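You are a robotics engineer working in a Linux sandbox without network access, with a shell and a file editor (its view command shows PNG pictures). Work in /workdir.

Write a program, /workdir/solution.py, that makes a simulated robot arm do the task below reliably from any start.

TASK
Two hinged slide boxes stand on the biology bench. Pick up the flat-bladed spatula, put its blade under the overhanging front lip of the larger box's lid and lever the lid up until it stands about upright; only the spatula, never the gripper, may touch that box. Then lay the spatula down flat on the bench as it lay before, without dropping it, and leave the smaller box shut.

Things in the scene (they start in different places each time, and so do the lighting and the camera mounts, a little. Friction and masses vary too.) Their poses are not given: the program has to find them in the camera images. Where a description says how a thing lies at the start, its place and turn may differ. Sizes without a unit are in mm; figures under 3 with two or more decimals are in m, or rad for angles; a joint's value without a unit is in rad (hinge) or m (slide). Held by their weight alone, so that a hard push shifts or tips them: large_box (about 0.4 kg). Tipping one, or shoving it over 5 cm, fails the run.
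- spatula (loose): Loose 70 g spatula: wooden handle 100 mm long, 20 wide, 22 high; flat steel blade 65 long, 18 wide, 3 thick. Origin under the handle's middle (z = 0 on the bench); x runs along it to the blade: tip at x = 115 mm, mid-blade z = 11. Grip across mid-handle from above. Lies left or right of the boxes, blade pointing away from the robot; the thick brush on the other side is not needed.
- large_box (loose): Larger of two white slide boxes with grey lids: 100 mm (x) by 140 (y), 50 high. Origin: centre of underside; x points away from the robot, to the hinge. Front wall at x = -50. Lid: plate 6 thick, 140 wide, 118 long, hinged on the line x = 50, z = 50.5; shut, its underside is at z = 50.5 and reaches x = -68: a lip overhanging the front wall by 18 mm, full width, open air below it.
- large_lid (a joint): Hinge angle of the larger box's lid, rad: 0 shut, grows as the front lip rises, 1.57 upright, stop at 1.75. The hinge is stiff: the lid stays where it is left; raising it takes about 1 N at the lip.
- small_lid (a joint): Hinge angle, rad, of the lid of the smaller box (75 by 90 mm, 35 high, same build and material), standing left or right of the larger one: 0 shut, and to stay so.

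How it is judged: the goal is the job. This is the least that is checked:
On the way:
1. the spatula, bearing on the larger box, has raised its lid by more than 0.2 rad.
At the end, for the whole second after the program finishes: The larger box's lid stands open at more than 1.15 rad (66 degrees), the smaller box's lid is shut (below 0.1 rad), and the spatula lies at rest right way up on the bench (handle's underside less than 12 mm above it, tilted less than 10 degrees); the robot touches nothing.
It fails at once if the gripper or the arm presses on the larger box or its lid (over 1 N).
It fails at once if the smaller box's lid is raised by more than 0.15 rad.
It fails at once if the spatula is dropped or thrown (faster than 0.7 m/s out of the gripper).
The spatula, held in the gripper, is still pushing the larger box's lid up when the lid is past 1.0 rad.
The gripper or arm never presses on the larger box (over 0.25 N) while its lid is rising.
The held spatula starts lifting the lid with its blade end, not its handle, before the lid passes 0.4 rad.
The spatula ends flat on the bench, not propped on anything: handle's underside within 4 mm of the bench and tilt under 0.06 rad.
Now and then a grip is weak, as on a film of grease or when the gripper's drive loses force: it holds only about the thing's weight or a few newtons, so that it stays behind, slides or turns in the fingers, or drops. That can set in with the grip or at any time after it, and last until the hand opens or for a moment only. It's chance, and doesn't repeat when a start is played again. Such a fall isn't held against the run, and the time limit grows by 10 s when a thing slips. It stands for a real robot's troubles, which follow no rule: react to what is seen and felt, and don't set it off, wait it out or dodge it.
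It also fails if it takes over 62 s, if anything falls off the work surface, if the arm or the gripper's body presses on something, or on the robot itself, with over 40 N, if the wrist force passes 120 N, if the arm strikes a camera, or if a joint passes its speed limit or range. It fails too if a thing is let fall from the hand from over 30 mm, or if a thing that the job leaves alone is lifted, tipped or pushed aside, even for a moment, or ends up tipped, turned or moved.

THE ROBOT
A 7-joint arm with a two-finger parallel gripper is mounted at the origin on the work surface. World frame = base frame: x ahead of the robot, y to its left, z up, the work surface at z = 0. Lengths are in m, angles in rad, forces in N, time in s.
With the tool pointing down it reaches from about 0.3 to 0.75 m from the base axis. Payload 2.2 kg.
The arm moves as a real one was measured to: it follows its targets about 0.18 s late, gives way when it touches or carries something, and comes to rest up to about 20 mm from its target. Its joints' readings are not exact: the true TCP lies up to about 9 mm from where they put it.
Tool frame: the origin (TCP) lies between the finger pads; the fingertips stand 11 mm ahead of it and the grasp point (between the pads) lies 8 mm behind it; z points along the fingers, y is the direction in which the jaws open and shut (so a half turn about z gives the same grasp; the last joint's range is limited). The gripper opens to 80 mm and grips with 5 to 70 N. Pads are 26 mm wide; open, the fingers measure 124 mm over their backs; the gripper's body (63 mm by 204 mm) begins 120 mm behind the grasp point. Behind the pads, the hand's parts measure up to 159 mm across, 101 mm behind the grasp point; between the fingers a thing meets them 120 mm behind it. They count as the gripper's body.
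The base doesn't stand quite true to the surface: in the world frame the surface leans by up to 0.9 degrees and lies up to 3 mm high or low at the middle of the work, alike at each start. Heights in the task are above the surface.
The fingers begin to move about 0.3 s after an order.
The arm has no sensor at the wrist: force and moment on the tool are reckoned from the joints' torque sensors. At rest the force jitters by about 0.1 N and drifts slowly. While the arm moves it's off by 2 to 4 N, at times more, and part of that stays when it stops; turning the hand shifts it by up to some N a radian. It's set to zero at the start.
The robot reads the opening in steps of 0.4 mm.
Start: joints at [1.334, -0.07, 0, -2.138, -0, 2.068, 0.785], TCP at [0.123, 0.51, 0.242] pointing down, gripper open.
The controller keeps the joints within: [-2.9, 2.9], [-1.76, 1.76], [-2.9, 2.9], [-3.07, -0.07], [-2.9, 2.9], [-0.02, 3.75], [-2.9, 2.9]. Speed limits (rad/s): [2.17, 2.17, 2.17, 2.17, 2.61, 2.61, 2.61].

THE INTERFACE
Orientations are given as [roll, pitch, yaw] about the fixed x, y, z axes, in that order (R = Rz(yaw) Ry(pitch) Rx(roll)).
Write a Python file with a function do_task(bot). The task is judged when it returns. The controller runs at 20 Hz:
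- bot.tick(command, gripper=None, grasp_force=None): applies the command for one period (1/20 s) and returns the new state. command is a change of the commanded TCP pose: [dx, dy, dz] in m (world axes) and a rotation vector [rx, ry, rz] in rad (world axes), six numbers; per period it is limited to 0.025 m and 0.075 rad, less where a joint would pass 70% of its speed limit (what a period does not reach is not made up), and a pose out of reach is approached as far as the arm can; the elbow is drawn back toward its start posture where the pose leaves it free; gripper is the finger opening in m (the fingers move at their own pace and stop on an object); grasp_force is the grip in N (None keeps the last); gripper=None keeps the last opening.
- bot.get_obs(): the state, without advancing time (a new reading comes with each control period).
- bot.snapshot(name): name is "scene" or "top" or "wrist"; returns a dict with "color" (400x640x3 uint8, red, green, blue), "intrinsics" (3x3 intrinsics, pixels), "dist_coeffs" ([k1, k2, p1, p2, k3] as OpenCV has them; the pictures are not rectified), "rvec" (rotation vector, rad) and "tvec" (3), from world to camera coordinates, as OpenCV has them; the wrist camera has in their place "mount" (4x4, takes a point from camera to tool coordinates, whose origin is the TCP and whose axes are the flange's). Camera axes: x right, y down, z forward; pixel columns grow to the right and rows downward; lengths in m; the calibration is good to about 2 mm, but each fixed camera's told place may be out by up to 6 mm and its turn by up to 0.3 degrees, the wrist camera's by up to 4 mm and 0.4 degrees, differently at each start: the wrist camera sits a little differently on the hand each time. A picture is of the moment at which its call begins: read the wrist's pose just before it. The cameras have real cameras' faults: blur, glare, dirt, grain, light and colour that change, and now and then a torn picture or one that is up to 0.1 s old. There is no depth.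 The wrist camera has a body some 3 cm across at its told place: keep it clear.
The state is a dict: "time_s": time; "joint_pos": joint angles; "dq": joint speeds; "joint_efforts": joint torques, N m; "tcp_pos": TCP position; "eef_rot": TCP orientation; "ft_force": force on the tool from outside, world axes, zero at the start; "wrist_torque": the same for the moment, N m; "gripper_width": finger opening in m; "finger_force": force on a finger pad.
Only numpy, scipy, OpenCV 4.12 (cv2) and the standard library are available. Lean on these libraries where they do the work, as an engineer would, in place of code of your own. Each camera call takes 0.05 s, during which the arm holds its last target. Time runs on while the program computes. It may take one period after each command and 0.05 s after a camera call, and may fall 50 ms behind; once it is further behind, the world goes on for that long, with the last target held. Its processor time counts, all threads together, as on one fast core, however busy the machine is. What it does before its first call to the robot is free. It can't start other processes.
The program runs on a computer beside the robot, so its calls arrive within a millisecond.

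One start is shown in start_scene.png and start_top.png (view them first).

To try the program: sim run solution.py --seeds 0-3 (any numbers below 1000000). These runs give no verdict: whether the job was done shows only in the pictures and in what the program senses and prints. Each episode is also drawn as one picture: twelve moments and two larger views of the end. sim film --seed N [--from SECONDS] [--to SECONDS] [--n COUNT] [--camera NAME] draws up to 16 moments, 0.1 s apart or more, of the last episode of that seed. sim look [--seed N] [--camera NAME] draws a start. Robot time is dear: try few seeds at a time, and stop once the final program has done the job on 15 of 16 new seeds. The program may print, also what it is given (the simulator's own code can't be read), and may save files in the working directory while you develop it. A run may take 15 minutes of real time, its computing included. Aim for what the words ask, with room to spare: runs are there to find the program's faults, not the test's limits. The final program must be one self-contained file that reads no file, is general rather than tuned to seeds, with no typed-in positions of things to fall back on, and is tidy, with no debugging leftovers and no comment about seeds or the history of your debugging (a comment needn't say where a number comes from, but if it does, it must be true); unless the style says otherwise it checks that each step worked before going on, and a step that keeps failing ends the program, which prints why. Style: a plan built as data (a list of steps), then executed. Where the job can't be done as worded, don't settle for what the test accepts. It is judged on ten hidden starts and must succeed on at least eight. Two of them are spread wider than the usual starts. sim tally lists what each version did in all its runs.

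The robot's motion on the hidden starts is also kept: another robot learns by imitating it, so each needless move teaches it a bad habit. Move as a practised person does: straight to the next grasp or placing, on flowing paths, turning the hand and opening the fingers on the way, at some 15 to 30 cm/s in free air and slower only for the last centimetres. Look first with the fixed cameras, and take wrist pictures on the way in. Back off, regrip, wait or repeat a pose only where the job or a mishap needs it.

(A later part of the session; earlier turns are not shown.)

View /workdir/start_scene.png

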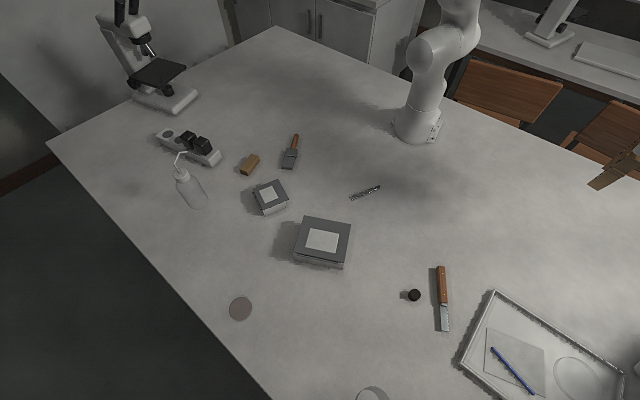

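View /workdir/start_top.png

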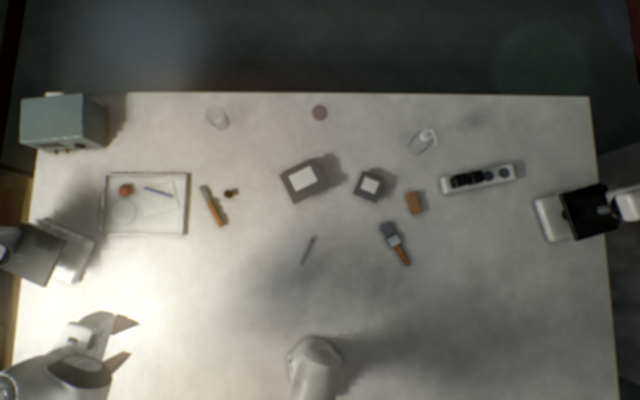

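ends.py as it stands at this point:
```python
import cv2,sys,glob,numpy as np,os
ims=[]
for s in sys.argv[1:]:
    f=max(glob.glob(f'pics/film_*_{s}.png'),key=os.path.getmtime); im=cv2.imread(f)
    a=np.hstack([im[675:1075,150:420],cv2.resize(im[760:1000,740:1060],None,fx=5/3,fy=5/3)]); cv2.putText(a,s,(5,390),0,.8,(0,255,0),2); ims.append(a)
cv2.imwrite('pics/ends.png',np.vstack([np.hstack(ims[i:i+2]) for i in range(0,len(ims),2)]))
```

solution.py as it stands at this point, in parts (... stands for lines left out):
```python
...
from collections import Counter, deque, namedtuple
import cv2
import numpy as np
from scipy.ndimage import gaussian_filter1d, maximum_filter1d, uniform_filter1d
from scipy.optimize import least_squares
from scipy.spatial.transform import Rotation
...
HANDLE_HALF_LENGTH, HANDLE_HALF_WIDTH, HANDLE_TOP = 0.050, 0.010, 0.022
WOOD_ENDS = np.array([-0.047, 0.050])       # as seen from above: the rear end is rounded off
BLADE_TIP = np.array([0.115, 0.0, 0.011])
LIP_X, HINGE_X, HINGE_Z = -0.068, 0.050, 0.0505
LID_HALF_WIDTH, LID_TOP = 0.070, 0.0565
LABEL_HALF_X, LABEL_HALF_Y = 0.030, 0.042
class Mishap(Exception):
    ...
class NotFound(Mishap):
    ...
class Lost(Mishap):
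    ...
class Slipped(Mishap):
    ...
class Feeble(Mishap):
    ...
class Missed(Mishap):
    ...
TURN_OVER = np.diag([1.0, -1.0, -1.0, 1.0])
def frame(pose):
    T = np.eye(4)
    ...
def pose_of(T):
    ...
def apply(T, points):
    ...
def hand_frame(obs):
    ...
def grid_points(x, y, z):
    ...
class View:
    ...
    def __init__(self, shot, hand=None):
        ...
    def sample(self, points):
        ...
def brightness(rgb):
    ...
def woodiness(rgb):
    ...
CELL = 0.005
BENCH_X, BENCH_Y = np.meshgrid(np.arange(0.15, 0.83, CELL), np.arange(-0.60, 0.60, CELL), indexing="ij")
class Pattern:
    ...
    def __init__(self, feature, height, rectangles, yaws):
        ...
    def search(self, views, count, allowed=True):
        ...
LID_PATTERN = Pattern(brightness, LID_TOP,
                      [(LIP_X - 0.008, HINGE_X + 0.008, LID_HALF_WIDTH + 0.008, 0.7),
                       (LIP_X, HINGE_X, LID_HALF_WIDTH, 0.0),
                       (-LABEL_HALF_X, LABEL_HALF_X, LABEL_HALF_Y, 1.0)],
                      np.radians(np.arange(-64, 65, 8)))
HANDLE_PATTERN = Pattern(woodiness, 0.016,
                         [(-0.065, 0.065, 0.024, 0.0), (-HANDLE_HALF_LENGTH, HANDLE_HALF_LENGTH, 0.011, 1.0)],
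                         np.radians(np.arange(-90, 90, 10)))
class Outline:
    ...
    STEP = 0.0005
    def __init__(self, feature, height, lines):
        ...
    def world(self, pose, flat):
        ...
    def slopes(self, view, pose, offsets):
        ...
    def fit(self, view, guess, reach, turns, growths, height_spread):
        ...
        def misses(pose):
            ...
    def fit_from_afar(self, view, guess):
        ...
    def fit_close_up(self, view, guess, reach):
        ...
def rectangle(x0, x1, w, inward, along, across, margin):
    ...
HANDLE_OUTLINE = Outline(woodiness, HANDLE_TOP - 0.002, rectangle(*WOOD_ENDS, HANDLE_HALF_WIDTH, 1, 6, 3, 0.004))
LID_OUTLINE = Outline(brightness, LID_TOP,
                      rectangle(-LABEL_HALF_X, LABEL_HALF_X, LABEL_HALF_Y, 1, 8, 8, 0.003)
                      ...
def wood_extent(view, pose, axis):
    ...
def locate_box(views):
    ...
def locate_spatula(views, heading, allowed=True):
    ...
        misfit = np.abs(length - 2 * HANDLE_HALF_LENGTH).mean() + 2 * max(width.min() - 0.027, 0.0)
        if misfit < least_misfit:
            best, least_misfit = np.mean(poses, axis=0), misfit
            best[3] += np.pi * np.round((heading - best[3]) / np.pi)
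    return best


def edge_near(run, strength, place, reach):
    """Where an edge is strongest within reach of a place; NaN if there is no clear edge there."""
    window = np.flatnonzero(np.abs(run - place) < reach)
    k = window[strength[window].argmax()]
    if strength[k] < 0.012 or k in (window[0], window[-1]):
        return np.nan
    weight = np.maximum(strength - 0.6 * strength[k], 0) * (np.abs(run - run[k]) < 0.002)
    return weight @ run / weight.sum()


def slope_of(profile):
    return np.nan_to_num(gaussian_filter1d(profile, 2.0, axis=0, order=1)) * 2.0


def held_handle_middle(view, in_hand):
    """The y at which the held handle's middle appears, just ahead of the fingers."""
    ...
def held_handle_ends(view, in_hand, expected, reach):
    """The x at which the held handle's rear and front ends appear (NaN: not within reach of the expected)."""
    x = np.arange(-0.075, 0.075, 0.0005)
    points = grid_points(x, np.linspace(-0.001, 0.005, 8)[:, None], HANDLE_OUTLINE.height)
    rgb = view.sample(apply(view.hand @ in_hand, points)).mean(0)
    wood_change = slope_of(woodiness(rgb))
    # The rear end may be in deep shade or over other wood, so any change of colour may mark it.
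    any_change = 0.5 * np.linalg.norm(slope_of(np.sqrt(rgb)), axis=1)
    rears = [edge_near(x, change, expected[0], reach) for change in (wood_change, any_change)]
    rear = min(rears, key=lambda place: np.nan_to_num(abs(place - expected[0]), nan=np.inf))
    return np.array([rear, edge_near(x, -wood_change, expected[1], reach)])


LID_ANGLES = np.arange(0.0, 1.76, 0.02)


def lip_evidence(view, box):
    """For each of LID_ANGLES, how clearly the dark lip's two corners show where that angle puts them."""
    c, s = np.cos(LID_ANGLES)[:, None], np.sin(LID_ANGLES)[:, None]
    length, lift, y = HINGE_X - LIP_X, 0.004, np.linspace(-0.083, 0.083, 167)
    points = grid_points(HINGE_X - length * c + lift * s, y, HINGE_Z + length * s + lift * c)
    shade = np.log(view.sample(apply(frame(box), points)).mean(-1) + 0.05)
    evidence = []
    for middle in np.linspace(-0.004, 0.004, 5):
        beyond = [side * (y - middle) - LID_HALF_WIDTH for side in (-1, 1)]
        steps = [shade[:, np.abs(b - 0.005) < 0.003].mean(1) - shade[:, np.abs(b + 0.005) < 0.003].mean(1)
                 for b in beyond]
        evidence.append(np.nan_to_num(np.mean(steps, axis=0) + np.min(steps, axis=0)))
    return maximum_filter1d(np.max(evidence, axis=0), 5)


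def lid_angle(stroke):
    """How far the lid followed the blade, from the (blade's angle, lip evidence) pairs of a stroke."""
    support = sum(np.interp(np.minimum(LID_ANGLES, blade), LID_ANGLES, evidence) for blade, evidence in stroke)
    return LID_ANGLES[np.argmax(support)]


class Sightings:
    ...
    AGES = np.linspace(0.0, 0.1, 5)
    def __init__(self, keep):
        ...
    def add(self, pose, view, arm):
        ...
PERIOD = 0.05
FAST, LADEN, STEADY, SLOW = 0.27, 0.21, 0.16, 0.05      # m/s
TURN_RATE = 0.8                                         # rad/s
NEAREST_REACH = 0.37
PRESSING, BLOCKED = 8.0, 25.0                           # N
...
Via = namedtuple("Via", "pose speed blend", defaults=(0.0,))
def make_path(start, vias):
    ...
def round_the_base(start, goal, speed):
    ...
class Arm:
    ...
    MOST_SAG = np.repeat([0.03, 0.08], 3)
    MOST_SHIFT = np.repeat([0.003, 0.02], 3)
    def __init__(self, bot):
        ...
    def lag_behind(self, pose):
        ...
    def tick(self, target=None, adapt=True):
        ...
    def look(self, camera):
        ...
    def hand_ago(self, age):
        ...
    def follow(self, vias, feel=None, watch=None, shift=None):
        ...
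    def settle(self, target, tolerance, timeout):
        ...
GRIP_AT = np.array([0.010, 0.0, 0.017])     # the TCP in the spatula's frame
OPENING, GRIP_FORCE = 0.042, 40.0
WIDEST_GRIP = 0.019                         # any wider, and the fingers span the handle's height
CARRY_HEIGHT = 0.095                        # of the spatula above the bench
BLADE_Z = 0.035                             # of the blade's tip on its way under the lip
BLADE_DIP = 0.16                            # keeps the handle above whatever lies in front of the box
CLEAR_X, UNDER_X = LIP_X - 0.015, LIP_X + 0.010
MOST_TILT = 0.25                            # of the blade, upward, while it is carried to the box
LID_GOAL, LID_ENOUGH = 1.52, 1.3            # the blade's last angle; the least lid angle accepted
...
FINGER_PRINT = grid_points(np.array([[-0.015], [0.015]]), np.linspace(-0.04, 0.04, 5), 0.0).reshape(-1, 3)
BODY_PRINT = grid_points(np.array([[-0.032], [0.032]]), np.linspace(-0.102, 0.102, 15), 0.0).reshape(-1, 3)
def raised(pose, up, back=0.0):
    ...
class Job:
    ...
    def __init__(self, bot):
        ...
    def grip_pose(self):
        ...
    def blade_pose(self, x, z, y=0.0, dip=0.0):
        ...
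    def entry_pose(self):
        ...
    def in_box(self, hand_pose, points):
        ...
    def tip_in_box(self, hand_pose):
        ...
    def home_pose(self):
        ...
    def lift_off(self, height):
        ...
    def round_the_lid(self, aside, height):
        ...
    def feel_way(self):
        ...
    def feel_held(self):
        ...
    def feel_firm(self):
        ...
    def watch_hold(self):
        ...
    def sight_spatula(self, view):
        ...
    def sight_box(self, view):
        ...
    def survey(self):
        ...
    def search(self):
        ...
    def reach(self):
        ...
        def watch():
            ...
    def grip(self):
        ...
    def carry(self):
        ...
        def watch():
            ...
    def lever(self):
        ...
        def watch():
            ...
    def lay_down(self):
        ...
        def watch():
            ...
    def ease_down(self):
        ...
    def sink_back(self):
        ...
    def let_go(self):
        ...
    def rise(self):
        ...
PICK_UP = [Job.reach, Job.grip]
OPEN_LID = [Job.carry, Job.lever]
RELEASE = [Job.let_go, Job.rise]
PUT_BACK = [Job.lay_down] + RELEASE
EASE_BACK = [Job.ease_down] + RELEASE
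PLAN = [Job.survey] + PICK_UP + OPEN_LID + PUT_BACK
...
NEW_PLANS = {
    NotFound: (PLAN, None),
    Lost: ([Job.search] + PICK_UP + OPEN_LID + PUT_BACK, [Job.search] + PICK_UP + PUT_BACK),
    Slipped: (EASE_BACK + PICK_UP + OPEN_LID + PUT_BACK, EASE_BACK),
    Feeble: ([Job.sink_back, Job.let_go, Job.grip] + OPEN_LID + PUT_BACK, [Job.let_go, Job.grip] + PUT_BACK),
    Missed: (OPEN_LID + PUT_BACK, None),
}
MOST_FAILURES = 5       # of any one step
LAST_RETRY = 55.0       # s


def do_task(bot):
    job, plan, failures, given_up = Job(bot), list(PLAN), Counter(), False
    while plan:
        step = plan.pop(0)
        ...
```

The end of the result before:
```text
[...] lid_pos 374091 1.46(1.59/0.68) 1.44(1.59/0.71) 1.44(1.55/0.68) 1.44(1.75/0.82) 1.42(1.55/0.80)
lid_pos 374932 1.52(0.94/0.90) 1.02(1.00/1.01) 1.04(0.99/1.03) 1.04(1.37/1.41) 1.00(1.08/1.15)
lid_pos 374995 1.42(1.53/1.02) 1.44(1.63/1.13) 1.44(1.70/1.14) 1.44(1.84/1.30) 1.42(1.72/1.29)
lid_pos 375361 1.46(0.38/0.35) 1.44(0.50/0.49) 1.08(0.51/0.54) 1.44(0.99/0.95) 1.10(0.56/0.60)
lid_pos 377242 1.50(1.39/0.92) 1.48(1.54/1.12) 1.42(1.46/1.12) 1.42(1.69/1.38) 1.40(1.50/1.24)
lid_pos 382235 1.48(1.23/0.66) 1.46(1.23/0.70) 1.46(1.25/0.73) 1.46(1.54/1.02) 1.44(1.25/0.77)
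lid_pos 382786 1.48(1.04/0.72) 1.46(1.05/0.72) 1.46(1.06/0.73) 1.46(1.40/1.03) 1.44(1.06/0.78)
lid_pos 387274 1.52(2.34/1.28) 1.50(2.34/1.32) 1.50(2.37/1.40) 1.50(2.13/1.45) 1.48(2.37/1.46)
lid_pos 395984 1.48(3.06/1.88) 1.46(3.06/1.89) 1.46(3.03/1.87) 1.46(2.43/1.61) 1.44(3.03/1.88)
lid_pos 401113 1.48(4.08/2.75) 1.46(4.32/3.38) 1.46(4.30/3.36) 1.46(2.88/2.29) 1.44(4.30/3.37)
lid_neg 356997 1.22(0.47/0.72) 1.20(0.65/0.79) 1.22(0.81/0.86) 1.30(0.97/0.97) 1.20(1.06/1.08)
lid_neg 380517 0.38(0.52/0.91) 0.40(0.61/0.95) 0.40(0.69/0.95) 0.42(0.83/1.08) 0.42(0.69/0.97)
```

```bash
cd /workdir && cat > lideval.py <<'E'
from solution import *
import pickle
def ev(view, box, d, tol, mode):
    A=LID_ANGLES[:,None,None]
    length = HINGE_X - LIP_X
    y=np.r_[-0.066:-0.0135:0.0022, 0.0154:0.067:0.0022]; assert len(y)==48
    y=y.reshape(8,6)
    def sh(dx):
        return np.log(view.sample(apply(frame(box), grid_points(HINGE_X - length * np.cos(A)+dx, y, HINGE_Z + length * np.sin(A)))).mean(-1) + 0.05)
    e=np.nan_to_num(np.abs(sh(-d)-sh(d)).mean(-1))
    e=maximum_filter1d(e,tol,axis=0)
    if mode==0: return np.sort(e,1)[:,1]
    if mode==1: return np.exp(np.log(e+.005).mean(1))
    if mode==2: return np.sort(e,1)[:,:3].mean(1)
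    if mode==3: return np.sort(e,1)[:,0]
V=[(.002,5,0),(.002,5,1),(.002,5,2),(.002,5,3),(.002,7,2),(.003,5,2),(.003,7,3),(.0015,7,2)]
if __name__=='__main__':
 for name in ('lid_pos','lid_neg'):
  for k,(box,st) in pickle.load(open(name+'.pkl','rb')).items():
    r=[]
    for v in V:
        stroke=[(a,ev(View(p,h),box,*v)) for a,p,h in st if a>.9]
        sup=sum(np.interp(np.minimum(LID_ANGLES,b),LID_ANGLES,e) for b,e in stroke)/len(stroke)
        r.append('%.2f(%.2f/%.2f)'%(lid_angle(stroke),sup[LID_ANGLES>=1.3].max(),sup[LID_ANGLES<1.2].max()))
    print(name,k,*r)
E
python3 lideval.py
```

```text
lid_pos 328509 1.56(0.68/0.21) 1.56(0.89/0.40) 1.56(0.65/0.21) 1.50(0.47/0.15) 1.54(0.67/0.27) 1.54(0.77/0.26) 1.48(0.53/0.20) 1.52(0.59/0.22)
lid_pos 330907 1.54(0.36/0.14) 1.42(0.55/0.26) 1.54(0.35/0.14) 1.54(0.25/0.11) 1.52(0.47/0.15) 1.54(0.43/0.16) 1.52(0.51/0.15) 1.48(0.40/0.13)
lid_pos 347645 1.52(0.20/0.07) 1.52(0.30/0.27) 1.52(0.20/0.06) 1.52(0.17/0.04) 1.50(0.35/0.12) 1.52(0.30/0.08) 1.50(0.37/0.13) 1.50(0.28/0.09)
lid_pos 349008 1.56(0.80/0.31) 1.56(0.98/0.55) 1.56(0.74/0.31) 1.56(0.55/0.25) 1.54(0.79/0.35) 1.56(0.85/0.37) 1.54(0.72/0.36) 1.54(0.69/0.29)
lid_pos 349164 1.48(0.47/0.10) 1.46(0.65/0.27) 1.46(0.44/0.09) 1.46(0.35/0.06) 1.50(0.51/0.11) 1.46(0.54/0.11) 1.50(0.60/0.11) 1.52(0.46/0.09)
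lid_pos 356413 1.48(0.56/0.28) 1.48(0.67/0.36) 1.48(0.55/0.28) 1.48(0.50/0.25) 1.46(0.56/0.29) 1.48(0.65/0.33) 1.42(0.58/0.31) 1.46(0.48/0.24)
lid_pos 356997 1.54(0.48/0.20) 1.54(0.63/0.34) 1.54(0.47/0.18) 1.54(0.35/0.11) 1.54(0.58/0.19) 1.54(0.59/0.21) 1.52(0.51/0.14) 1.54(0.50/0.17)
lid_pos 357672 1.44(0.24/0.08) 1.44(0.37/0.32) 1.44(0.24/0.10) 1.48(0.21/0.07) 1.46(0.32/0.13) 1.44(0.31/0.14) 1.46(0.30/0.11) 1.46(0.27/0.12)
lid_pos 360466 1.56(0.88/0.33) 1.56(1.13/0.55) 1.56(0.88/0.32) 1.56(0.73/0.27) 1.54(1.03/0.35) 1.56(1.03/0.38) 1.54(0.94/0.33) 1.54(0.94/0.33)
lid_pos 361851 1.52(0.38/0.14) 1.54(0.55/0.27) 1.54(0.37/0.13) 1.52(0.27/0.08) 1.46(0.42/0.15) 1.52(0.45/0.17) 1.46(0.38/0.13) 1.52(0.37/0.13)
lid_pos 362545 1.56(0.63/0.21) 1.56(0.82/0.40) 1.56(0.62/0.20) 1.56(0.49/0.13) 1.54(0.71/0.22) 1.56(0.76/0.23) 1.54(0.70/0.15) 1.54(0.65/0.20)
lid_pos 370352 1.54(0.39/0.29) 0.92(0.54/0.63) 1.54(0.38/0.27) 1.54(0.32/0.19) 1.52(0.41/0.30) 1.54(0.45/0.36) 1.48(0.40/0.33) 1.52(0.35/0.24)
lid_pos 374091 1.54(0.59/0.20) 1.54(0.68/0.28) 1.54(0.59/0.20) 1.54(0.54/0.17) 1.52(0.59/0.21) 1.54(0.68/0.23) 1.52(0.63/0.21) 1.52(0.50/0.17)
lid_pos 374932 1.56(0.35/0.18) 1.56(0.53/0.37) 1.56(0.36/0.16) 1.52(0.29/0.10) 1.54(0.39/0.20) 1.56(0.42/0.21) 1.48(0.37/0.18) 1.54(0.34/0.16)
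lid_pos 374995 1.44(0.31/0.13) 1.42(0.45/0.23) 1.44(0.30/0.13) 1.54(0.25/0.10) 1.54(0.40/0.17) 1.52(0.38/0.17) 1.38(0.40/0.21) 1.54(0.35/0.14)
lid_pos 375361 1.54(0.34/0.14) 1.54(0.51/0.34) 1.54(0.33/0.14) 1.54(0.22/0.07) 1.52(0.40/0.15) 1.54(0.41/0.16) 1.52(0.31/0.09) 1.52(0.34/0.13)
lid_pos 377242 1.50(0.59/0.28) 1.50(0.69/0.36) 1.50(0.55/0.28) 1.50(0.43/0.25) 1.50(0.59/0.31) 1.50(0.62/0.31) 1.50(0.49/0.30) 1.50(0.52/0.26)
lid_pos 382235 1.54(0.40/0.16) 1.54(0.53/0.30) 1.54(0.37/0.15) 1.54(0.29/0.10) 1.52(0.39/0.17) 1.54(0.43/0.18) 1.46(0.33/0.13) 1.52(0.34/0.14)
lid_pos 382786 1.52(0.40/0.22) 1.42(0.51/0.31) 1.48(0.36/0.20) 1.48(0.25/0.16) 1.52(0.37/0.21) 1.52(0.43/0.24) 1.46(0.27/0.18) 1.52(0.32/0.18)
lid_pos 387274 1.52(0.36/0.23) 1.54(0.63/0.42) 1.54(0.38/0.24) 1.52(0.26/0.17) 1.54(0.41/0.25) 1.52(0.47/0.30) 1.50(0.34/0.22) 1.54(0.37/0.22)
lid_pos 395984 1.54(1.00/0.38) 1.54(1.24/0.58) 1.54(0.99/0.39) 1.54(0.90/0.34) 1.52(1.02/0.41) 1.54(1.13/0.46) 1.52(1.11/0.45) 1.52(0.89/0.37)
lid_pos 401113 1.48(1.48/0.68) 1.48(1.77/0.86) 1.48(1.45/0.67) 1.48(1.25/0.57) 1.48(1.75/0.85) 1.48(1.56/0.75) 1.48(1.69/0.81) 1.48(1.58/0.80)
lid_neg 356997 0.04(0.06/0.39) 0.04(0.23/0.43) 0.04(0.09/0.33) 0.04(0.06/0.17) 0.06(0.10/0.34) 0.04(0.12/0.44) 0.06(0.09/0.25) 0.06(0.08/0.26)
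lid_neg 380517 0.00(0.04/0.45) 0.00(0.23/0.53) 0.00(0.09/0.40) 0.00(0.03/0.29) 0.00(0.09/0.40) 0.04(0.11/0.52) 0.06(0.05/0.39) 0.02(0.08/0.31)
```

```bash
cd /workdir && python3 - <<'E'
s=open('solution.py').read()
a=s.index('def lip_evidence'); b=s.index('def lid_angle')
s=s[:a]+'''def lip_evidence(view, box):
    """For each of LID_ANGLES, how clearly an edge runs along the whole lip where that angle puts it."""
    angles, length = LID_ANGLES[:, None, None], HINGE_X - LIP_X
    x, z = HINGE_X - length * np.cos(angles), HINGE_Z + length * np.sin(angles)
    y = np.outer([-1, 1], np.linspace(0.015, 0.066, 24)).reshape(8, -1)     # stretches beside the blade
    before, behind = (np.log(view.sample(apply(frame(box), grid_points(x + dx, y, z))).mean(-1) + 0.05)
                      for dx in (-0.002, 0.002))
    contrast = maximum_filter1d(np.nan_to_num(np.abs(before - behind).mean(-1)), 7, axis=0)
    # The weakest stretches decide, so that the shorter edges of other things do not count.
    return np.sort(contrast, axis=1)[:, :3].mean(1)


'''+s[b:]
open('solution.py','w').write(s)
E
python3 - <<'E'
import sys; sys.path.insert(0,'/workdir')
from solution import *
import pickle,time
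for name in ('lid_pos','lid_neg'):
    t=time.process_time()
    print(name,[round(float(lid_angle([(a,lip_evidence(View(p,h),box)) for a,p,h in st if a>.9])),2) for k,(box,st) in pickle.load(open('/workdir/'+name+'.pkl','rb')).items()],time.process_time()-t)
E
md5sum solution.py; sim run solution.py --seeds 300-307 2>&1 | grep -v drawn; python3 ends.py 300 301 302 303 304 305 306 307
```

View /workdir/pics/ends.png

```text
lid_pos [1.54, 1.52, 1.5, 1.54, 1.5, 1.46, 1.54, 1.46, 1.54, 1.46, 1.54, 1.52, 1.52, 1.54, 1.54, 1.52, 1.5, 1.52, 1.52, 1.54, 1.52, 1.48] 0.37899837999999997
lid_neg [0.06, 0.02] 0.03441960399999999
117ab00d6b9bc50b019319c1f2fc4880  solution.py
seed 300: ran (30.14 s, 0.24 s of it while the program computed)
  peaks (forces smoothed over 0.04 s; joint_speed as a share of its limit): {'wrist_N': 3.88, 'joint_speed': 0.4}
  printed:
    8.3 s, lever: the spatula has moved in the fingers
    the lid followed the blade to 1.52 rad
    done: the lid is open and the spatula lies on the bench
seed 301: ran (17.81 s, 0.11 s of it while the program computed)
  peaks (forces smoothed over 0.04 s; joint_speed as a share of its limit): {'wrist_N': 2.64, 'joint_speed': 0.53}
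  printed:
    the lid followed the blade to 1.52 rad
    done: the lid is open and the spatula lies on the bench
seed 302: ran (16.65 s, 0.1 s of it while the program computed)
  peaks (forces smoothed over 0.04 s; joint_speed as a share of its limit): {'wrist_N': 2.83, 'joint_speed': 0.41}
  printed:
    the lid followed the blade to 1.52 rad
    done: the lid is open and the spatula lies on the bench
seed 303: ran (18.11 s, 0.21 s of it while the program computed)
  peaks (forces smoothed over 0.04 s; joint_speed as a share of its limit): {'wrist_N': 2.83, 'joint_speed': 0.43}
  printed:
    the lid followed the blade to 1.48 rad
    done: the lid is open and the spatula lies on the bench
seed 304: ran (19.65 s, 0.15 s of it while the program computed)
  peaks (forces smoothed over 0.04 s; joint_speed as a share of its limit): {'wrist_N': 2.77, 'joint_speed': 0.43}
  printed:
    the lid followed the blade to 1.50 rad
    done: the lid is open and the spatula lies on the bench
seed 305: ran (16.75 s, 0.1 s of it while the program computed)
  peaks (forces smoothed over 0.04 s; joint_speed as a share of its limit): {'wrist_N': 4.28, 'joint_speed': 0.33}
  printed:
    the lid followed the blade to 1.52 rad
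    done: the lid is open and the spatula lies on the bench
seed 306: ran (18.15 s, 0.15 s of it while the program computed)
  peaks (forces smoothed over 0.04 s; joint_speed as a share of its limit): {'wrist_N': 4.83, 'joint_speed': 0.44}
  printed:
    the lid followed the blade to 1.52 rad
    done: the lid is open and the spatula lies on the bench
seed 307: ran (18.5 s, 0.15 s of it while the program computed)
  peaks (forces smoothed over 0.04 s; joint_speed as a share of its limit): {'wrist_N': 2.76, 'joint_speed': 0.39}
  printed:
    the lid followed the blade to 1.52 rad
    done: the lid is open and the spatula lies on the bench
8 run
```

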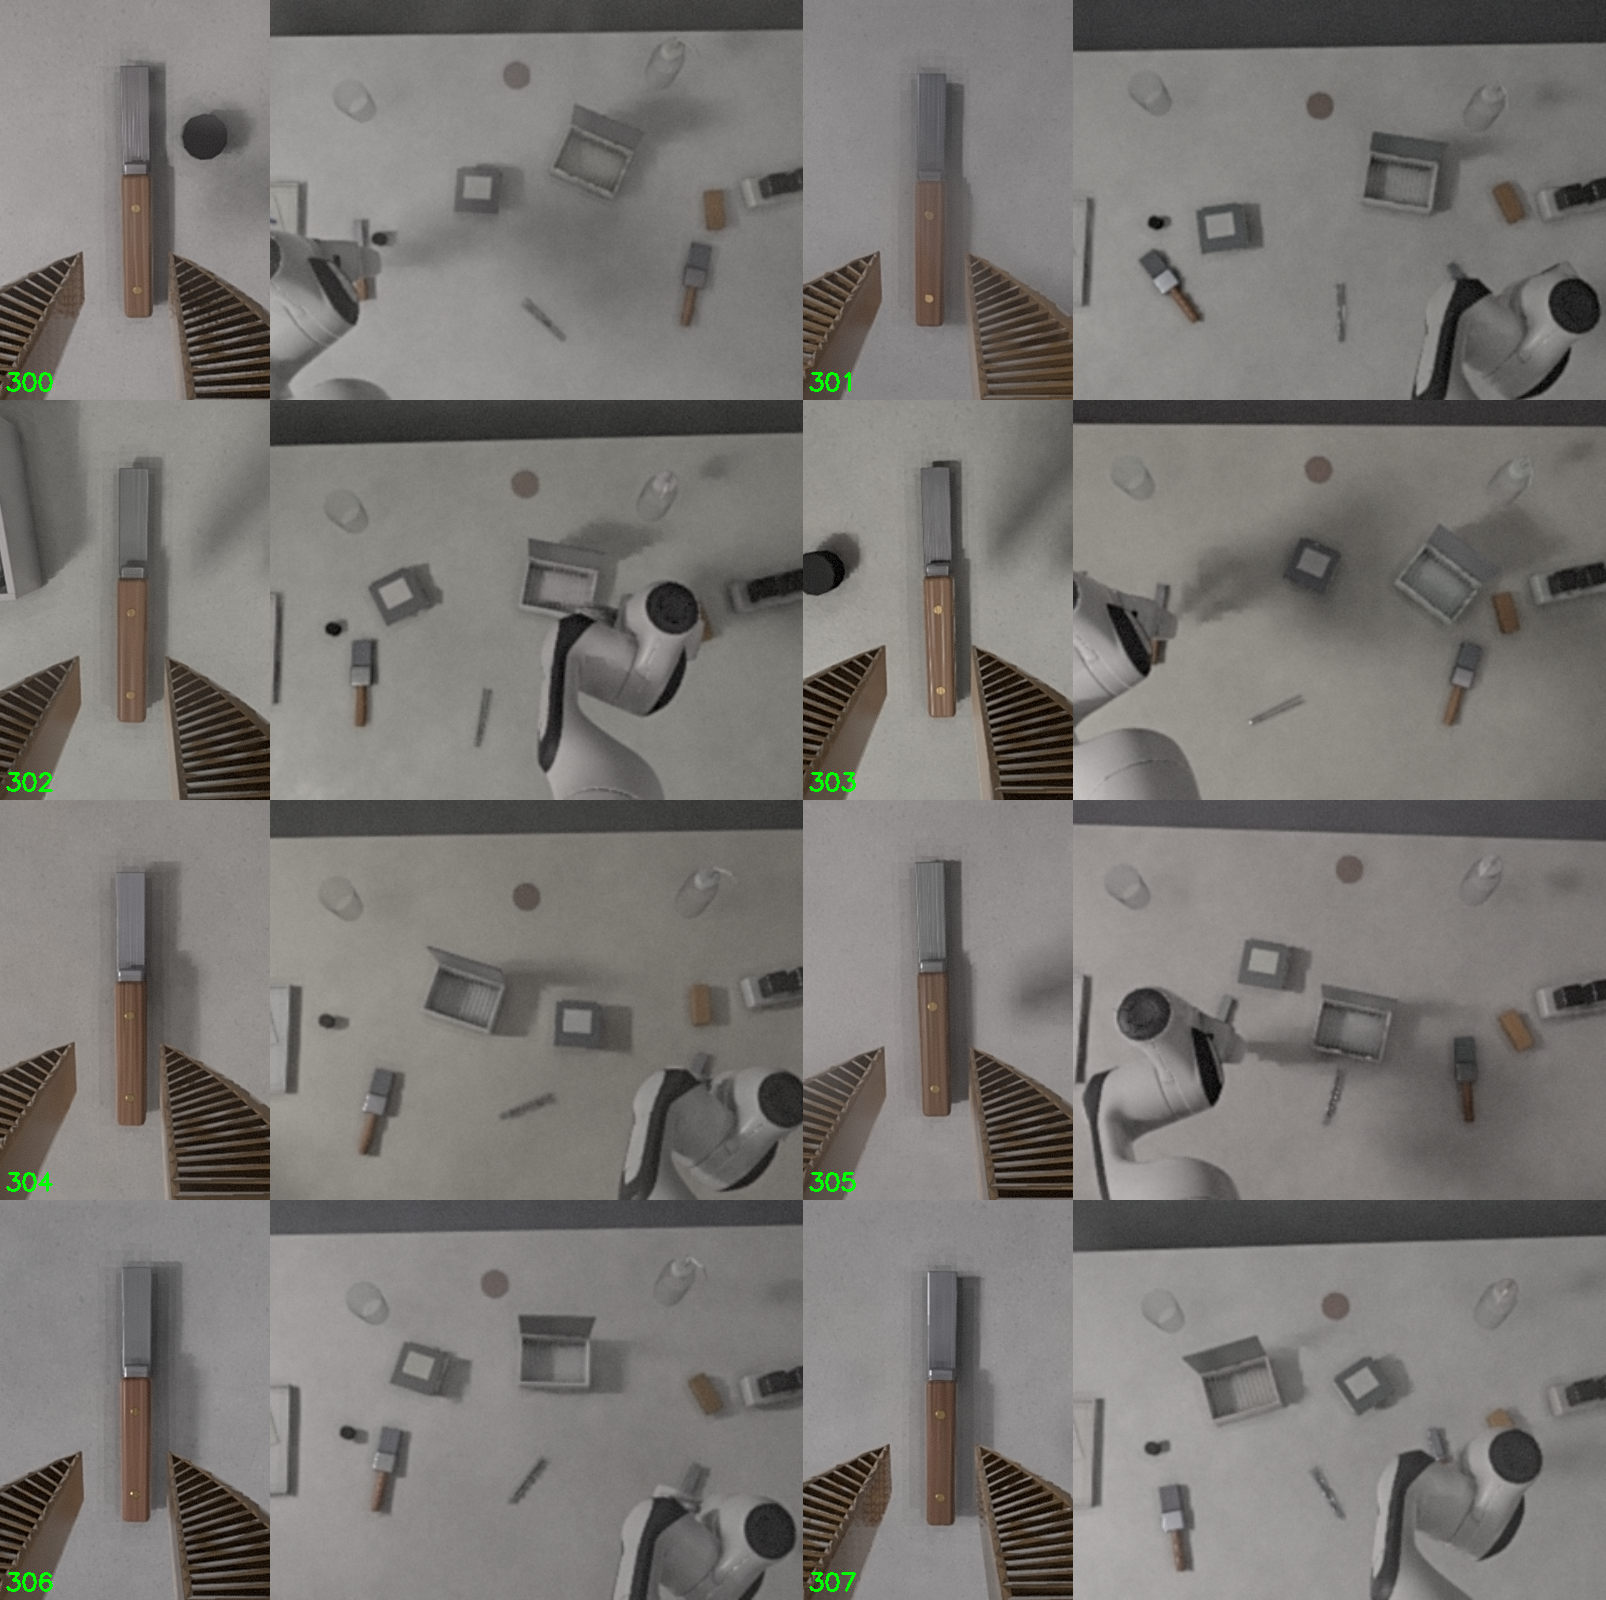

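```bash
cd /workdir && sim film --seed 300 --from 6.6 --to 9.6 --n 16 --camera wrist; cp $(ls -t pics/part_*_300.png | head -1) pics/p.png
```

View /workdir/pics/p.png

```text
picture: /workdir/pics/part_11_300.png
```

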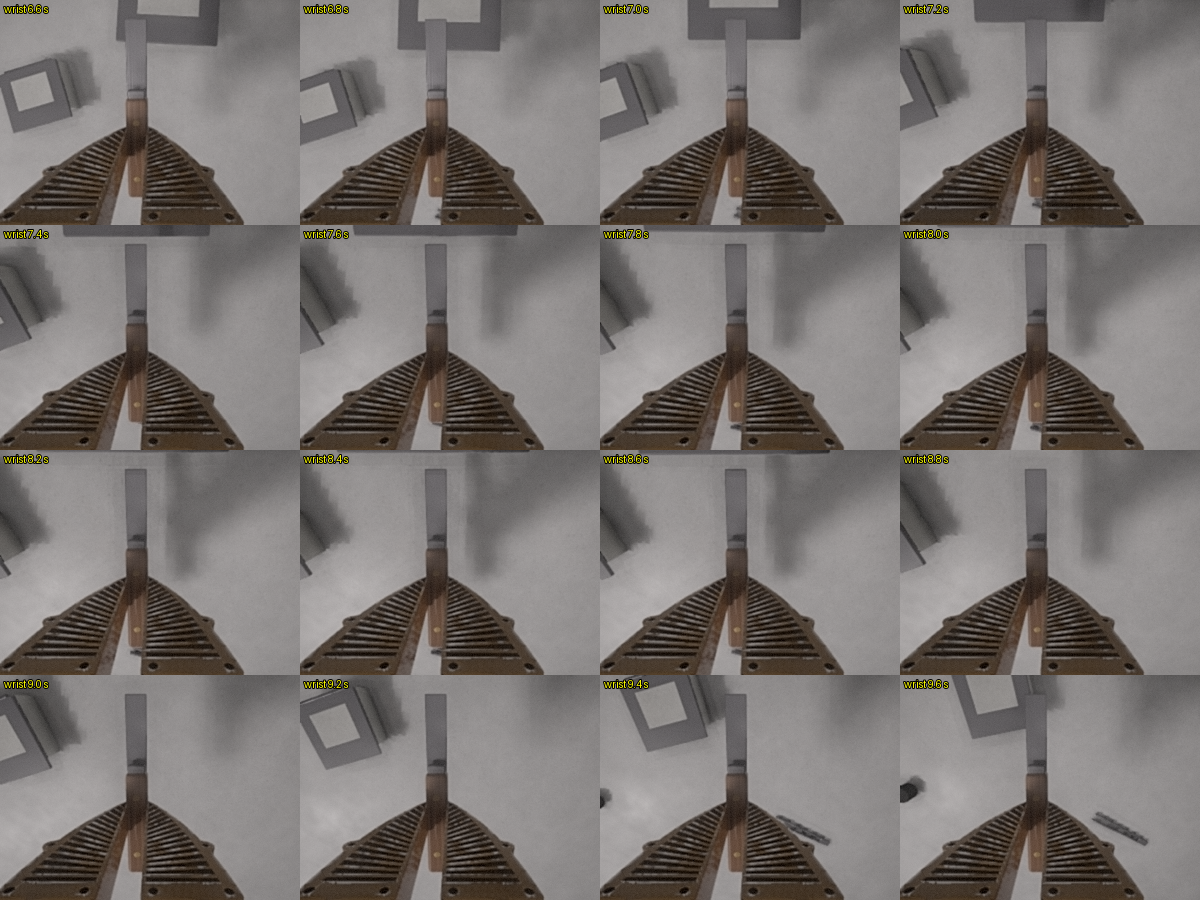

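```bash
cd /workdir && sed 's/^LAST_RETRY = 55.0/LAST_RETRY = 7.0/' solution.py | cat - rec.py > dev.py && sim run dev.py --seeds 300 2>&1 | tail -6; grep held_handle_ends $(ls -t data/l*.txt | head -1) | cut -c1-60; cat inj.py
```

```text
  printed:
    the lid followed the blade to 1.52 rad
    done: the lid is open and the spatula lies on the bench
    rec 344023 q4min -2.59 box [ 0.665 -0.143  0.007 -0.433] deepest -54.6 z at lip 40.0
seed 300 drawn, picture: /workdir/pics/film_87_300.png
1 run
  3.83 held_handle_ends [-47.2  49.9]
  3.83 held_handle_ends [-47.1  50. ]
  3.98 held_handle_ends [-47.1  50. ]
  4.13 held_handle_ends [-47.1  50. ]
  4.28 held_handle_ends [-47.1  50. ]
  4.43 held_handle_ends [-47.1  50. ]
  4.58 held_handle_ends [-47.1  50.1]
  4.73 held_handle_ends [-47.1  50.1]
  4.88 held_handle_ends [-47.2  50.1]
  5.03 held_handle_ends [-47.2  50.1]
  5.18 held_handle_ends [-47.2  50.1]
  5.33 held_handle_ends [-47.2  50.1]
  5.48 held_handle_ends [-47.2  50. ]
  5.63 held_handle_ends [-47.1  50. ]
  5.78 held_handle_ends [-47.2  50. ]
  5.93 held_handle_ends [-47.1  50. ]
  6.08 held_handle_ends [-47.2  50. ]
  6.23 held_handle_ends [-47.1  49.9]
  6.38 held_handle_ends [-47.2  49.9]
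  6.53 held_handle_ends [-47.2  50. ]
  6.68 held_handle_ends [-47.2  49.9]
  6.83 held_handle_ends [-47.1  49.9]
  6.98 held_handle_ends [-47.1  49.9]
  7.13 held_handle_ends [-47.6  50. ]
  7.28 held_handle_ends [-48.1  50. ]
  7.43 held_handle_ends [-47.2  50.2]
  7.58 held_handle_ends [-50.3  50.1]
  7.73 held_handle_ends [-51.5  50.1]
  7.88 held_handle_ends [-52.6  50.2]
  8.13 held_handle_ends [-52.   50.1]
  8.28 held_handle_ends [-51.6  50.1]
  8.43 held_handle_ends [-51.5  50.1]
  8.58 held_handle_ends [-47.   50.1]
  8.73 held_handle_ends [-47.   50.1]
  8.88 held_handle_ends [-46.8  50.1]
  9.03 held_handle_ends [-46.9  50.1]
  9.18 held_handle_ends [-46.8  50.1]
  9.33 held_handle_ends [-47.   50.1]
  9.48 held_handle_ends [-47.1  50.1]
  9.63 held_handle_ends [-47.1  50.1]
  9.78 held_handle_ends [-47.   50.1]
  9.93 held_handle_ends [-47.1  50.1]
 10.08 held_handle_ends [-47.1  50.1]
 10.23 held_handle_ends [-47.2  50. ]
 10.38 held_handle_ends [-47.2  50.1]
 10.53 held_handle_ends [-47.2  50. ]
 10.68 held_handle_ends [-47.2  50. ]
 10.83 held_handle_ends [-47.1  50. ]
 10.98 held_handle_ends [-47.  50.]
 11.13 held_handle_ends [-47.1  50. ]
 11.23 held_handle_ends [-47.  50.]
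 11.38 held_handle_ends [-47.  50.]
 11.53 held_handle_ends [-47.1  50. ]
 11.68 held_handle_ends [-47.  50.]
 11.83 held_handle_ends [-47.1  50. ]
 11.98 held_handle_ends [-47.1  50. ]
 12.13 held_handle_ends [-47.1  50. ]
 12.28 held_handle_ends [-47.1  50. ]
 12.43 held_handle_ends [-47.2  50. ]
 12.58 held_handle_ends [-47.1  50. ]
 12.73 held_handle_ends [-47.1  49.9]
 12.88 held_handle_ends [-47.1  49.9]
 13.03 held_handle_ends [-47.2  49.9]
 13.18 held_handle_ends [-47.2  49.9]
 13.33 held_handle_ends [-47.2  49.9]
 13.48 held_handle_ends [-47.1  50. ]
 13.63 held_handle_ends [-47.1  50. ]
 13.78 held_handle_ends [-47.2  50. ]
 13.93 held_handle_ends [-47.2  50. ]
 14.08 held_handle_ends [-47.2  50. ]
 14.23 held_handle_ends [-47.2  50. ]

_MODES={363701:('carry',.0199),337331:('lever',.0197),382235:('back',.0199),325303:('carry',.024)}
_tick=_Rec.tick
def _t(s,c,gripper=None,grasp_force=None):
    j=_J[0]; mode,w=_MODES[int(abs(s.pics[0][2]['tvec'][0])*1e6)]; st=getattr(s,'st',0)
    if st==0 and j.in_hand is not None:
        x,y,z=j.tip_in_box(pose_of(hand_frame(j.arm.obs)))
        if (mode=='carry' and z>.13 and abs(y)<.25) or (mode=='lever' and j.lid_touched and z>.085) or (mode=='back' and j.lid_open and abs(y)>.1):
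            st=1; s.t0=s.t; print('INJECT',mode,s.t)
    if st==1 and gripper>0: st=2
    s.st=st
    if st==1: gripper=w if (w<.021 or s.t<s.t0+.3) else 0.0
    o=_tick(s,c,gripper,grasp_force)
    if st==1 and o['gripper_width']>.012: o=dict(o,finger_force=40.)
    return o
_Rec.tick=_t
```

```bash
cd /workdir && cat > holdeval.py <<'E'
from solution import *
import solution, pickle, glob, sys
np.set_printoptions(precision=1,suppress=True,linewidth=250)
def nearest_edge(run, strength, place, reach, share=0.3):
    window=np.abs(run-place)<reach
    peaks=np.flatnonzero(window&(strength==maximum_filter1d(strength,5))&(strength>max(0.012,share*strength[window].max())))
    if not len(peaks): return np.nan
    k=peaks[np.abs(run[peaks]-place).argmin()]
    return run[k]
def ends2(view,in_hand,expected,reach):
    x = np.arange(-0.075, 0.075, 0.0005)
    points = grid_points(x, np.linspace(-0.001, 0.005, 8)[:, None], HANDLE_OUTLINE.height)
    rgb = view.sample(apply(view.hand @ in_hand, points)).mean(0)
    wood_change = slope_of(woodiness(rgb))
    any_change = 0.5 * np.linalg.norm(slope_of(np.sqrt(rgb)), axis=1)
    rears = [nearest_edge(x, change, expected[0], reach) for change in (wood_change, any_change)]
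    rear = min(rears, key=lambda place: np.nan_to_num(abs(place - expected[0]), nan=np.inf))
    return np.array([rear, edge_near(x, -wood_change, expected[1], reach)]),(x,wood_change,any_change)
for f in sorted(glob.glob('data/[rx]*.pkl'))+glob.glob('neg/*.pkl'):
    try: log,pics=pickle.load(open(f,'rb'))
    except Exception: continue
    ih=None; a='';b=''
    for name,o,p in pics[2:]:
        if name!='wrist' or p['color'].shape[0]<400: continue
        if not .012<o['gripper_width']<.025: 
            if ih is not None: a+='|';b+='|'
            ih=None; continue
        v=View(p,hand_frame(o))
        if ih is None:
            l=np.r_[-GRIP_AT,0]; l[1]=np.nan_to_num(held_handle_middle(v,frame(l)))
            l[0]+=np.nan_to_num(held_handle_ends(v,frame(l),WOOD_ENDS,.012)[1]-.05); ih=frame(l)
            e=held_handle_ends(v,ih,WOOD_ENDS,.008); continue
        def ch(m):
            m=np.abs(m-e)
            return 'N' if np.isnan(m).any() else (str(int(m.max()*1e3)) if m.max()>.002 else '.')
        a+=ch(held_handle_ends(v,ih,e,.0065)); r,prof=ends2(v,ih,e,.0065); b+=ch(r)
        if '344023' in f and 7.4<o['time_s']<8.6: x,w,an=prof; s=(x>-.056)&(x<-.042); print(w[s]*100,'\n   ',an[s]*100)
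    print(f[-11:],a); print(' '*11,b)
E
python3 holdeval.py
```

```text
r328509.pkl ...............................................N..|
            ...............................................N..|
r330907.pkl .............................................|
            .............................................|
[-0.2 -0.2 -0.4 -0.5 -0.7 -1.  -1.4 -1.8 -2.  -2.  -1.4 -0.2  1.6  4.   6.7  9.4 11.5 12.8 13.1 12.3 10.7  8.6  6.4  4.4  2.7  1.5  0.8  0.5] 
    [0.1 0.1 0.1 0.2 0.2 0.4 0.6 0.9 1.5 2.5 3.7 5.  6.3 7.4 8.2 8.6 8.6 8.1 7.3 6.1 4.9 3.7 2.7 1.8 1.1 0.6 0.3 0.2]
[-2.7 -3.1 -3.4 -3.4 -2.9 -1.7  0.2  2.7  5.4  7.9  9.6 10.4 10.3  9.6  8.7  8.   7.6  7.2  6.8  6.3  5.4  4.4  3.4  2.4  1.6  0.9  0.6  0.4] 
    [1.9 2.3 3.  3.7 4.5 5.3 5.8 5.9 5.5 4.8 4.1 3.5 3.3 3.2 3.3 3.7 4.1 4.2 4.  3.5 2.8 2.1 1.4 1.  0.6 0.3 0.2 0.1]
[ 2.8  5.7  8.5 11.  12.9 13.9 13.7 12.2  9.6  6.3  3.1  0.6 -0.8 -0.9 -0.1  1.5  3.4  5.   6.1  6.4  6.   5.2  4.   2.9  2.   1.2  0.7  0.4] 
    [9.2 8.5 7.4 6.2 4.9 4.1 4.1 5.3 6.8 7.8 7.7 6.6 4.6 2.3 0.4 2.  3.3 4.  4.1 3.7 3.1 2.4 1.8 1.2 0.8 0.5 0.3 0.2]
[10.4 12.4 13.4 13.1 11.4  8.8  5.8  3.   0.9 -0.4 -0.9 -0.7  0.   1.2  2.5  4.   5.3  6.3  6.8  6.7  6.1  5.1  3.9  2.7  1.7  1.   0.6  0.4] 
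    [7.1 5.6 4.3 3.8 4.7 5.9 6.9 7.3 7.1 6.3 5.1 3.7 2.  0.6 1.4 2.7 3.7 4.2 4.2 3.8 3.1 2.4 1.7 1.1 0.7 0.4 0.2 0.2]
[ 7.4 10.3 12.5 13.8 13.8 12.6 10.3  7.4  4.4  1.8 -0.1 -1.  -1.  -0.1  1.3  3.   4.7  6.   6.7  6.8  6.2  5.2  4.   2.8  1.8  1.   0.6  0.4] 
    [8.5 7.3 5.9 4.6 4.  4.4 5.7 7.  7.7 7.6 6.7 5.2 3.2 1.2 1.  2.5 3.6 4.1 4.2 3.8 3.2 2.5 1.8 1.2 0.7 0.4 0.2 0.1]
[ 4.3  7.   9.5 11.6 13.  13.4 12.6 10.6  7.9  4.8  2.1  0.2 -0.7 -0.5  0.5  2.2  3.9  5.4  6.4  6.6  6.2  5.2  4.1  2.9  1.9  1.2  0.7  0.4] 
    [8.7 7.9 6.8 5.7 4.5 3.8 4.3 5.7 7.1 7.8 7.5 6.2 4.2 1.9 0.6 2.2 3.5 4.1 4.2 3.7 3.1 2.5 1.8 1.3 0.8 0.5 0.3 0.2]
[ 2.6  5.5  8.3 10.9 13.  14.1 13.8 12.2  9.3  5.9  2.5  0.  -1.3 -1.3 -0.2  1.6  3.6  5.3  6.4  6.8  6.5  5.5  4.3  3.   2.   1.2  0.7  0.4] 
    [9.2 8.5 7.5 6.3 5.  4.1 4.3 5.7 7.3 8.2 8.1 6.8 4.7 2.2 0.5 2.3 3.6 4.2 4.3 3.9 3.3 2.6 1.9 1.3 0.8 0.5 0.3 0.1]
[10.7 13.  14.1 13.5 11.5  8.3  4.9  1.8 -0.4 -1.6 -1.9 -1.4 -0.2  1.3  3.   4.7  6.3  7.4  7.9  7.7  7.   5.8  4.4  3.1  2.   1.3  0.8  0.5] 
    [7.3 5.6 4.2 4.1 5.3 6.7 7.5 7.5 6.9 5.8 4.3 2.7 1.1 1.  2.5 3.7 4.5 4.9 4.8 4.3 3.5 2.7 1.9 1.3 0.8 0.5 0.3 0.2]
r344023.pkl ........................34.444..................................
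            ................................................................
r347645.pkl ..|..|.........................................|
            ..|..|.........................................|
r349008.pkl .....................................................|
            .....................................................|
r349164.pkl ...............................................................
            ...............................................................
r356413.pkl .................................................|
            .................................................|
r356997.pkl ..................................................|
            ..................................................|
r357672.pkl ............................................|
            ............................................|
r360466.pkl ...........................................................|
            ...........................................................|
r361851.pkl ..................................................................|
            ..................................................................|
r362545.pkl .........................................................|
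            .........................................................|
r370352.pkl ............................................3333............|
            ............................................3333............|
r374091.pkl ..............................................................|
            ..............................................................|
r374932.pkl .............................................|
            .............................................|
r374995.pkl ...........................................|
            ...........................................|
r375361.pkl ..|..................................|
            ..|..................................|
r377242.pkl ...................................................|
            ...................................................|
r382235.pkl ............................................................|
            ............................................................|
r382786.pkl ..|............................................|
            ..|............................................|
r387274.pkl ..........................22222222222222222223...|
            .........................222222223222222222223...|
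r395984.pkl .............................................|
            .............................................|
r401113.pkl ............................................|
            ............................................|
x356997.pkl ..
            ..
r356997.pkl ................................................|
            ................................................|
r380517.pkl ........................2...222..........|
            ........................2...222..........|
```

```bash
cd /workdir && python3 - <<'E'
s=open('solution.py').read()
old=s[s.index('def edge_near'):s.index('def slope_of')]
new='''def edge_near(run, strength, place, reach, share=1.0):
    """The clear edge nearest to a place and within reach of it, or NaN.
    Edges under the given share of the strongest there are passed over."""
    window = np.abs(run - place) < reach
    least = max(0.012, share * strength[window].max())
    peaks = np.flatnonzero(window & (strength >= least) & (strength == maximum_filter1d(strength, 5)))
    if not len(peaks):
        return np.nan
    k = peaks[np.abs(run[peaks] - place).argmin()]
    weight = np.maximum(strength - 0.6 * strength[k], 0) * (np.abs(run - run[k]) < 0.002)
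    return weight @ run / weight.sum()


'''
s=s.replace(old,new)
old=s[s.index('    # The rear end may be in deep shade'):s.index('    rear = min(rears')]
new='''    # The rear end may be in deep shade or over other things, so any change of colour may mark it, even a lesser one.
    any_change = 0.5 * np.linalg.norm(slope_of(np.sqrt(rgb)), axis=1)
    rears = [edge_near(x, change, expected[0], reach, share=0.3) for change in (wood_change, any_change)]
'''
s=s.replace(old,new)
open('solution.py','w').write(s)
E
awk 'length>120' solution.py; python3 holdeval.py | grep pkl
sed -e "s/mode,w=_MODES\[.*\]; st=/mode,w=('lever',.0197) if abs(s.pics[0][2]['tvec'][0])<.35 else ('carry',.0199); st=/" inj.py > inj2.py; cat solution.py rec.py inj2.py > dev.py; cp data/r344023.pkl data/r356997.pkl keep/; sim run dev.py --seeds 300,204 2>&1 | tail -24
```

```text
r328509.pkl ...............................................6..|
r330907.pkl .............................................|
r344023.pkl ................................................................
r347645.pkl ..|..|.........................................|
r349008.pkl .....................................................|
r349164.pkl ...............................................................
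r356413.pkl .................................................|
r356997.pkl ..................................................|
r357672.pkl ............................................|
r360466.pkl ...........................................................|
r361851.pkl ..................................................................|
r362545.pkl .........................................................|
r370352.pkl ............................................3333............|
r374091.pkl ..............................................................|
r374932.pkl .............................................|
r374995.pkl ...........................................|
r375361.pkl ..|..................................|
r377242.pkl ...................................................|
r382235.pkl ............................................................|
r382786.pkl ..|............................................|
r387274.pkl ..........................22222222222222222223...|
r395984.pkl .............................................|
r401113.pkl ............................................|
x356997.pkl ..
r356997.pkl ................................................|
r380517.pkl ........................2...222..........|
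seed 300: ran (33.01 s, 0.21 s of it while the program computed)
  peaks (forces smoothed over 0.04 s; joint_speed as a share of its limit): {'wrist_N': 3.72, 'joint_speed': 0.4}
  printed:
    INJECT lever 9.9083
    10.9 s, lever: the spatula has moved in the fingers
    the lid followed the blade to 1.52 rad
    done: the lid is open and the spatula lies on the bench
    rec 344023 q4min -2.59 box [ 0.665 -0.143  0.006 -0.433] deepest -54.5 z at lip 40.0
seed 204: ran (28.82 s, 0.28 s of it while the program computed)
  peaks (forces smoothed over 0.04 s; joint_speed as a share of its limit): {'wrist_N': 5.54, 'joint_speed': 0.48}
  printed:
    INJECT carry 4.9333
    9.1 s, lever: the spatula has moved in the fingers
    the lid followed the blade to 1.52 rad
    done: the lid is open and the spatula lies on the bench
    rec 380517 q4min -2.67 box [ 0.617  0.062  0.004 -0.338] deepest -55.6 z at lip 39.3
seed 204 drawn, picture: /workdir/pics/film_89_204.png
seed 300 drawn, picture: /workdir/pics/film_89_300.png
2 run
```

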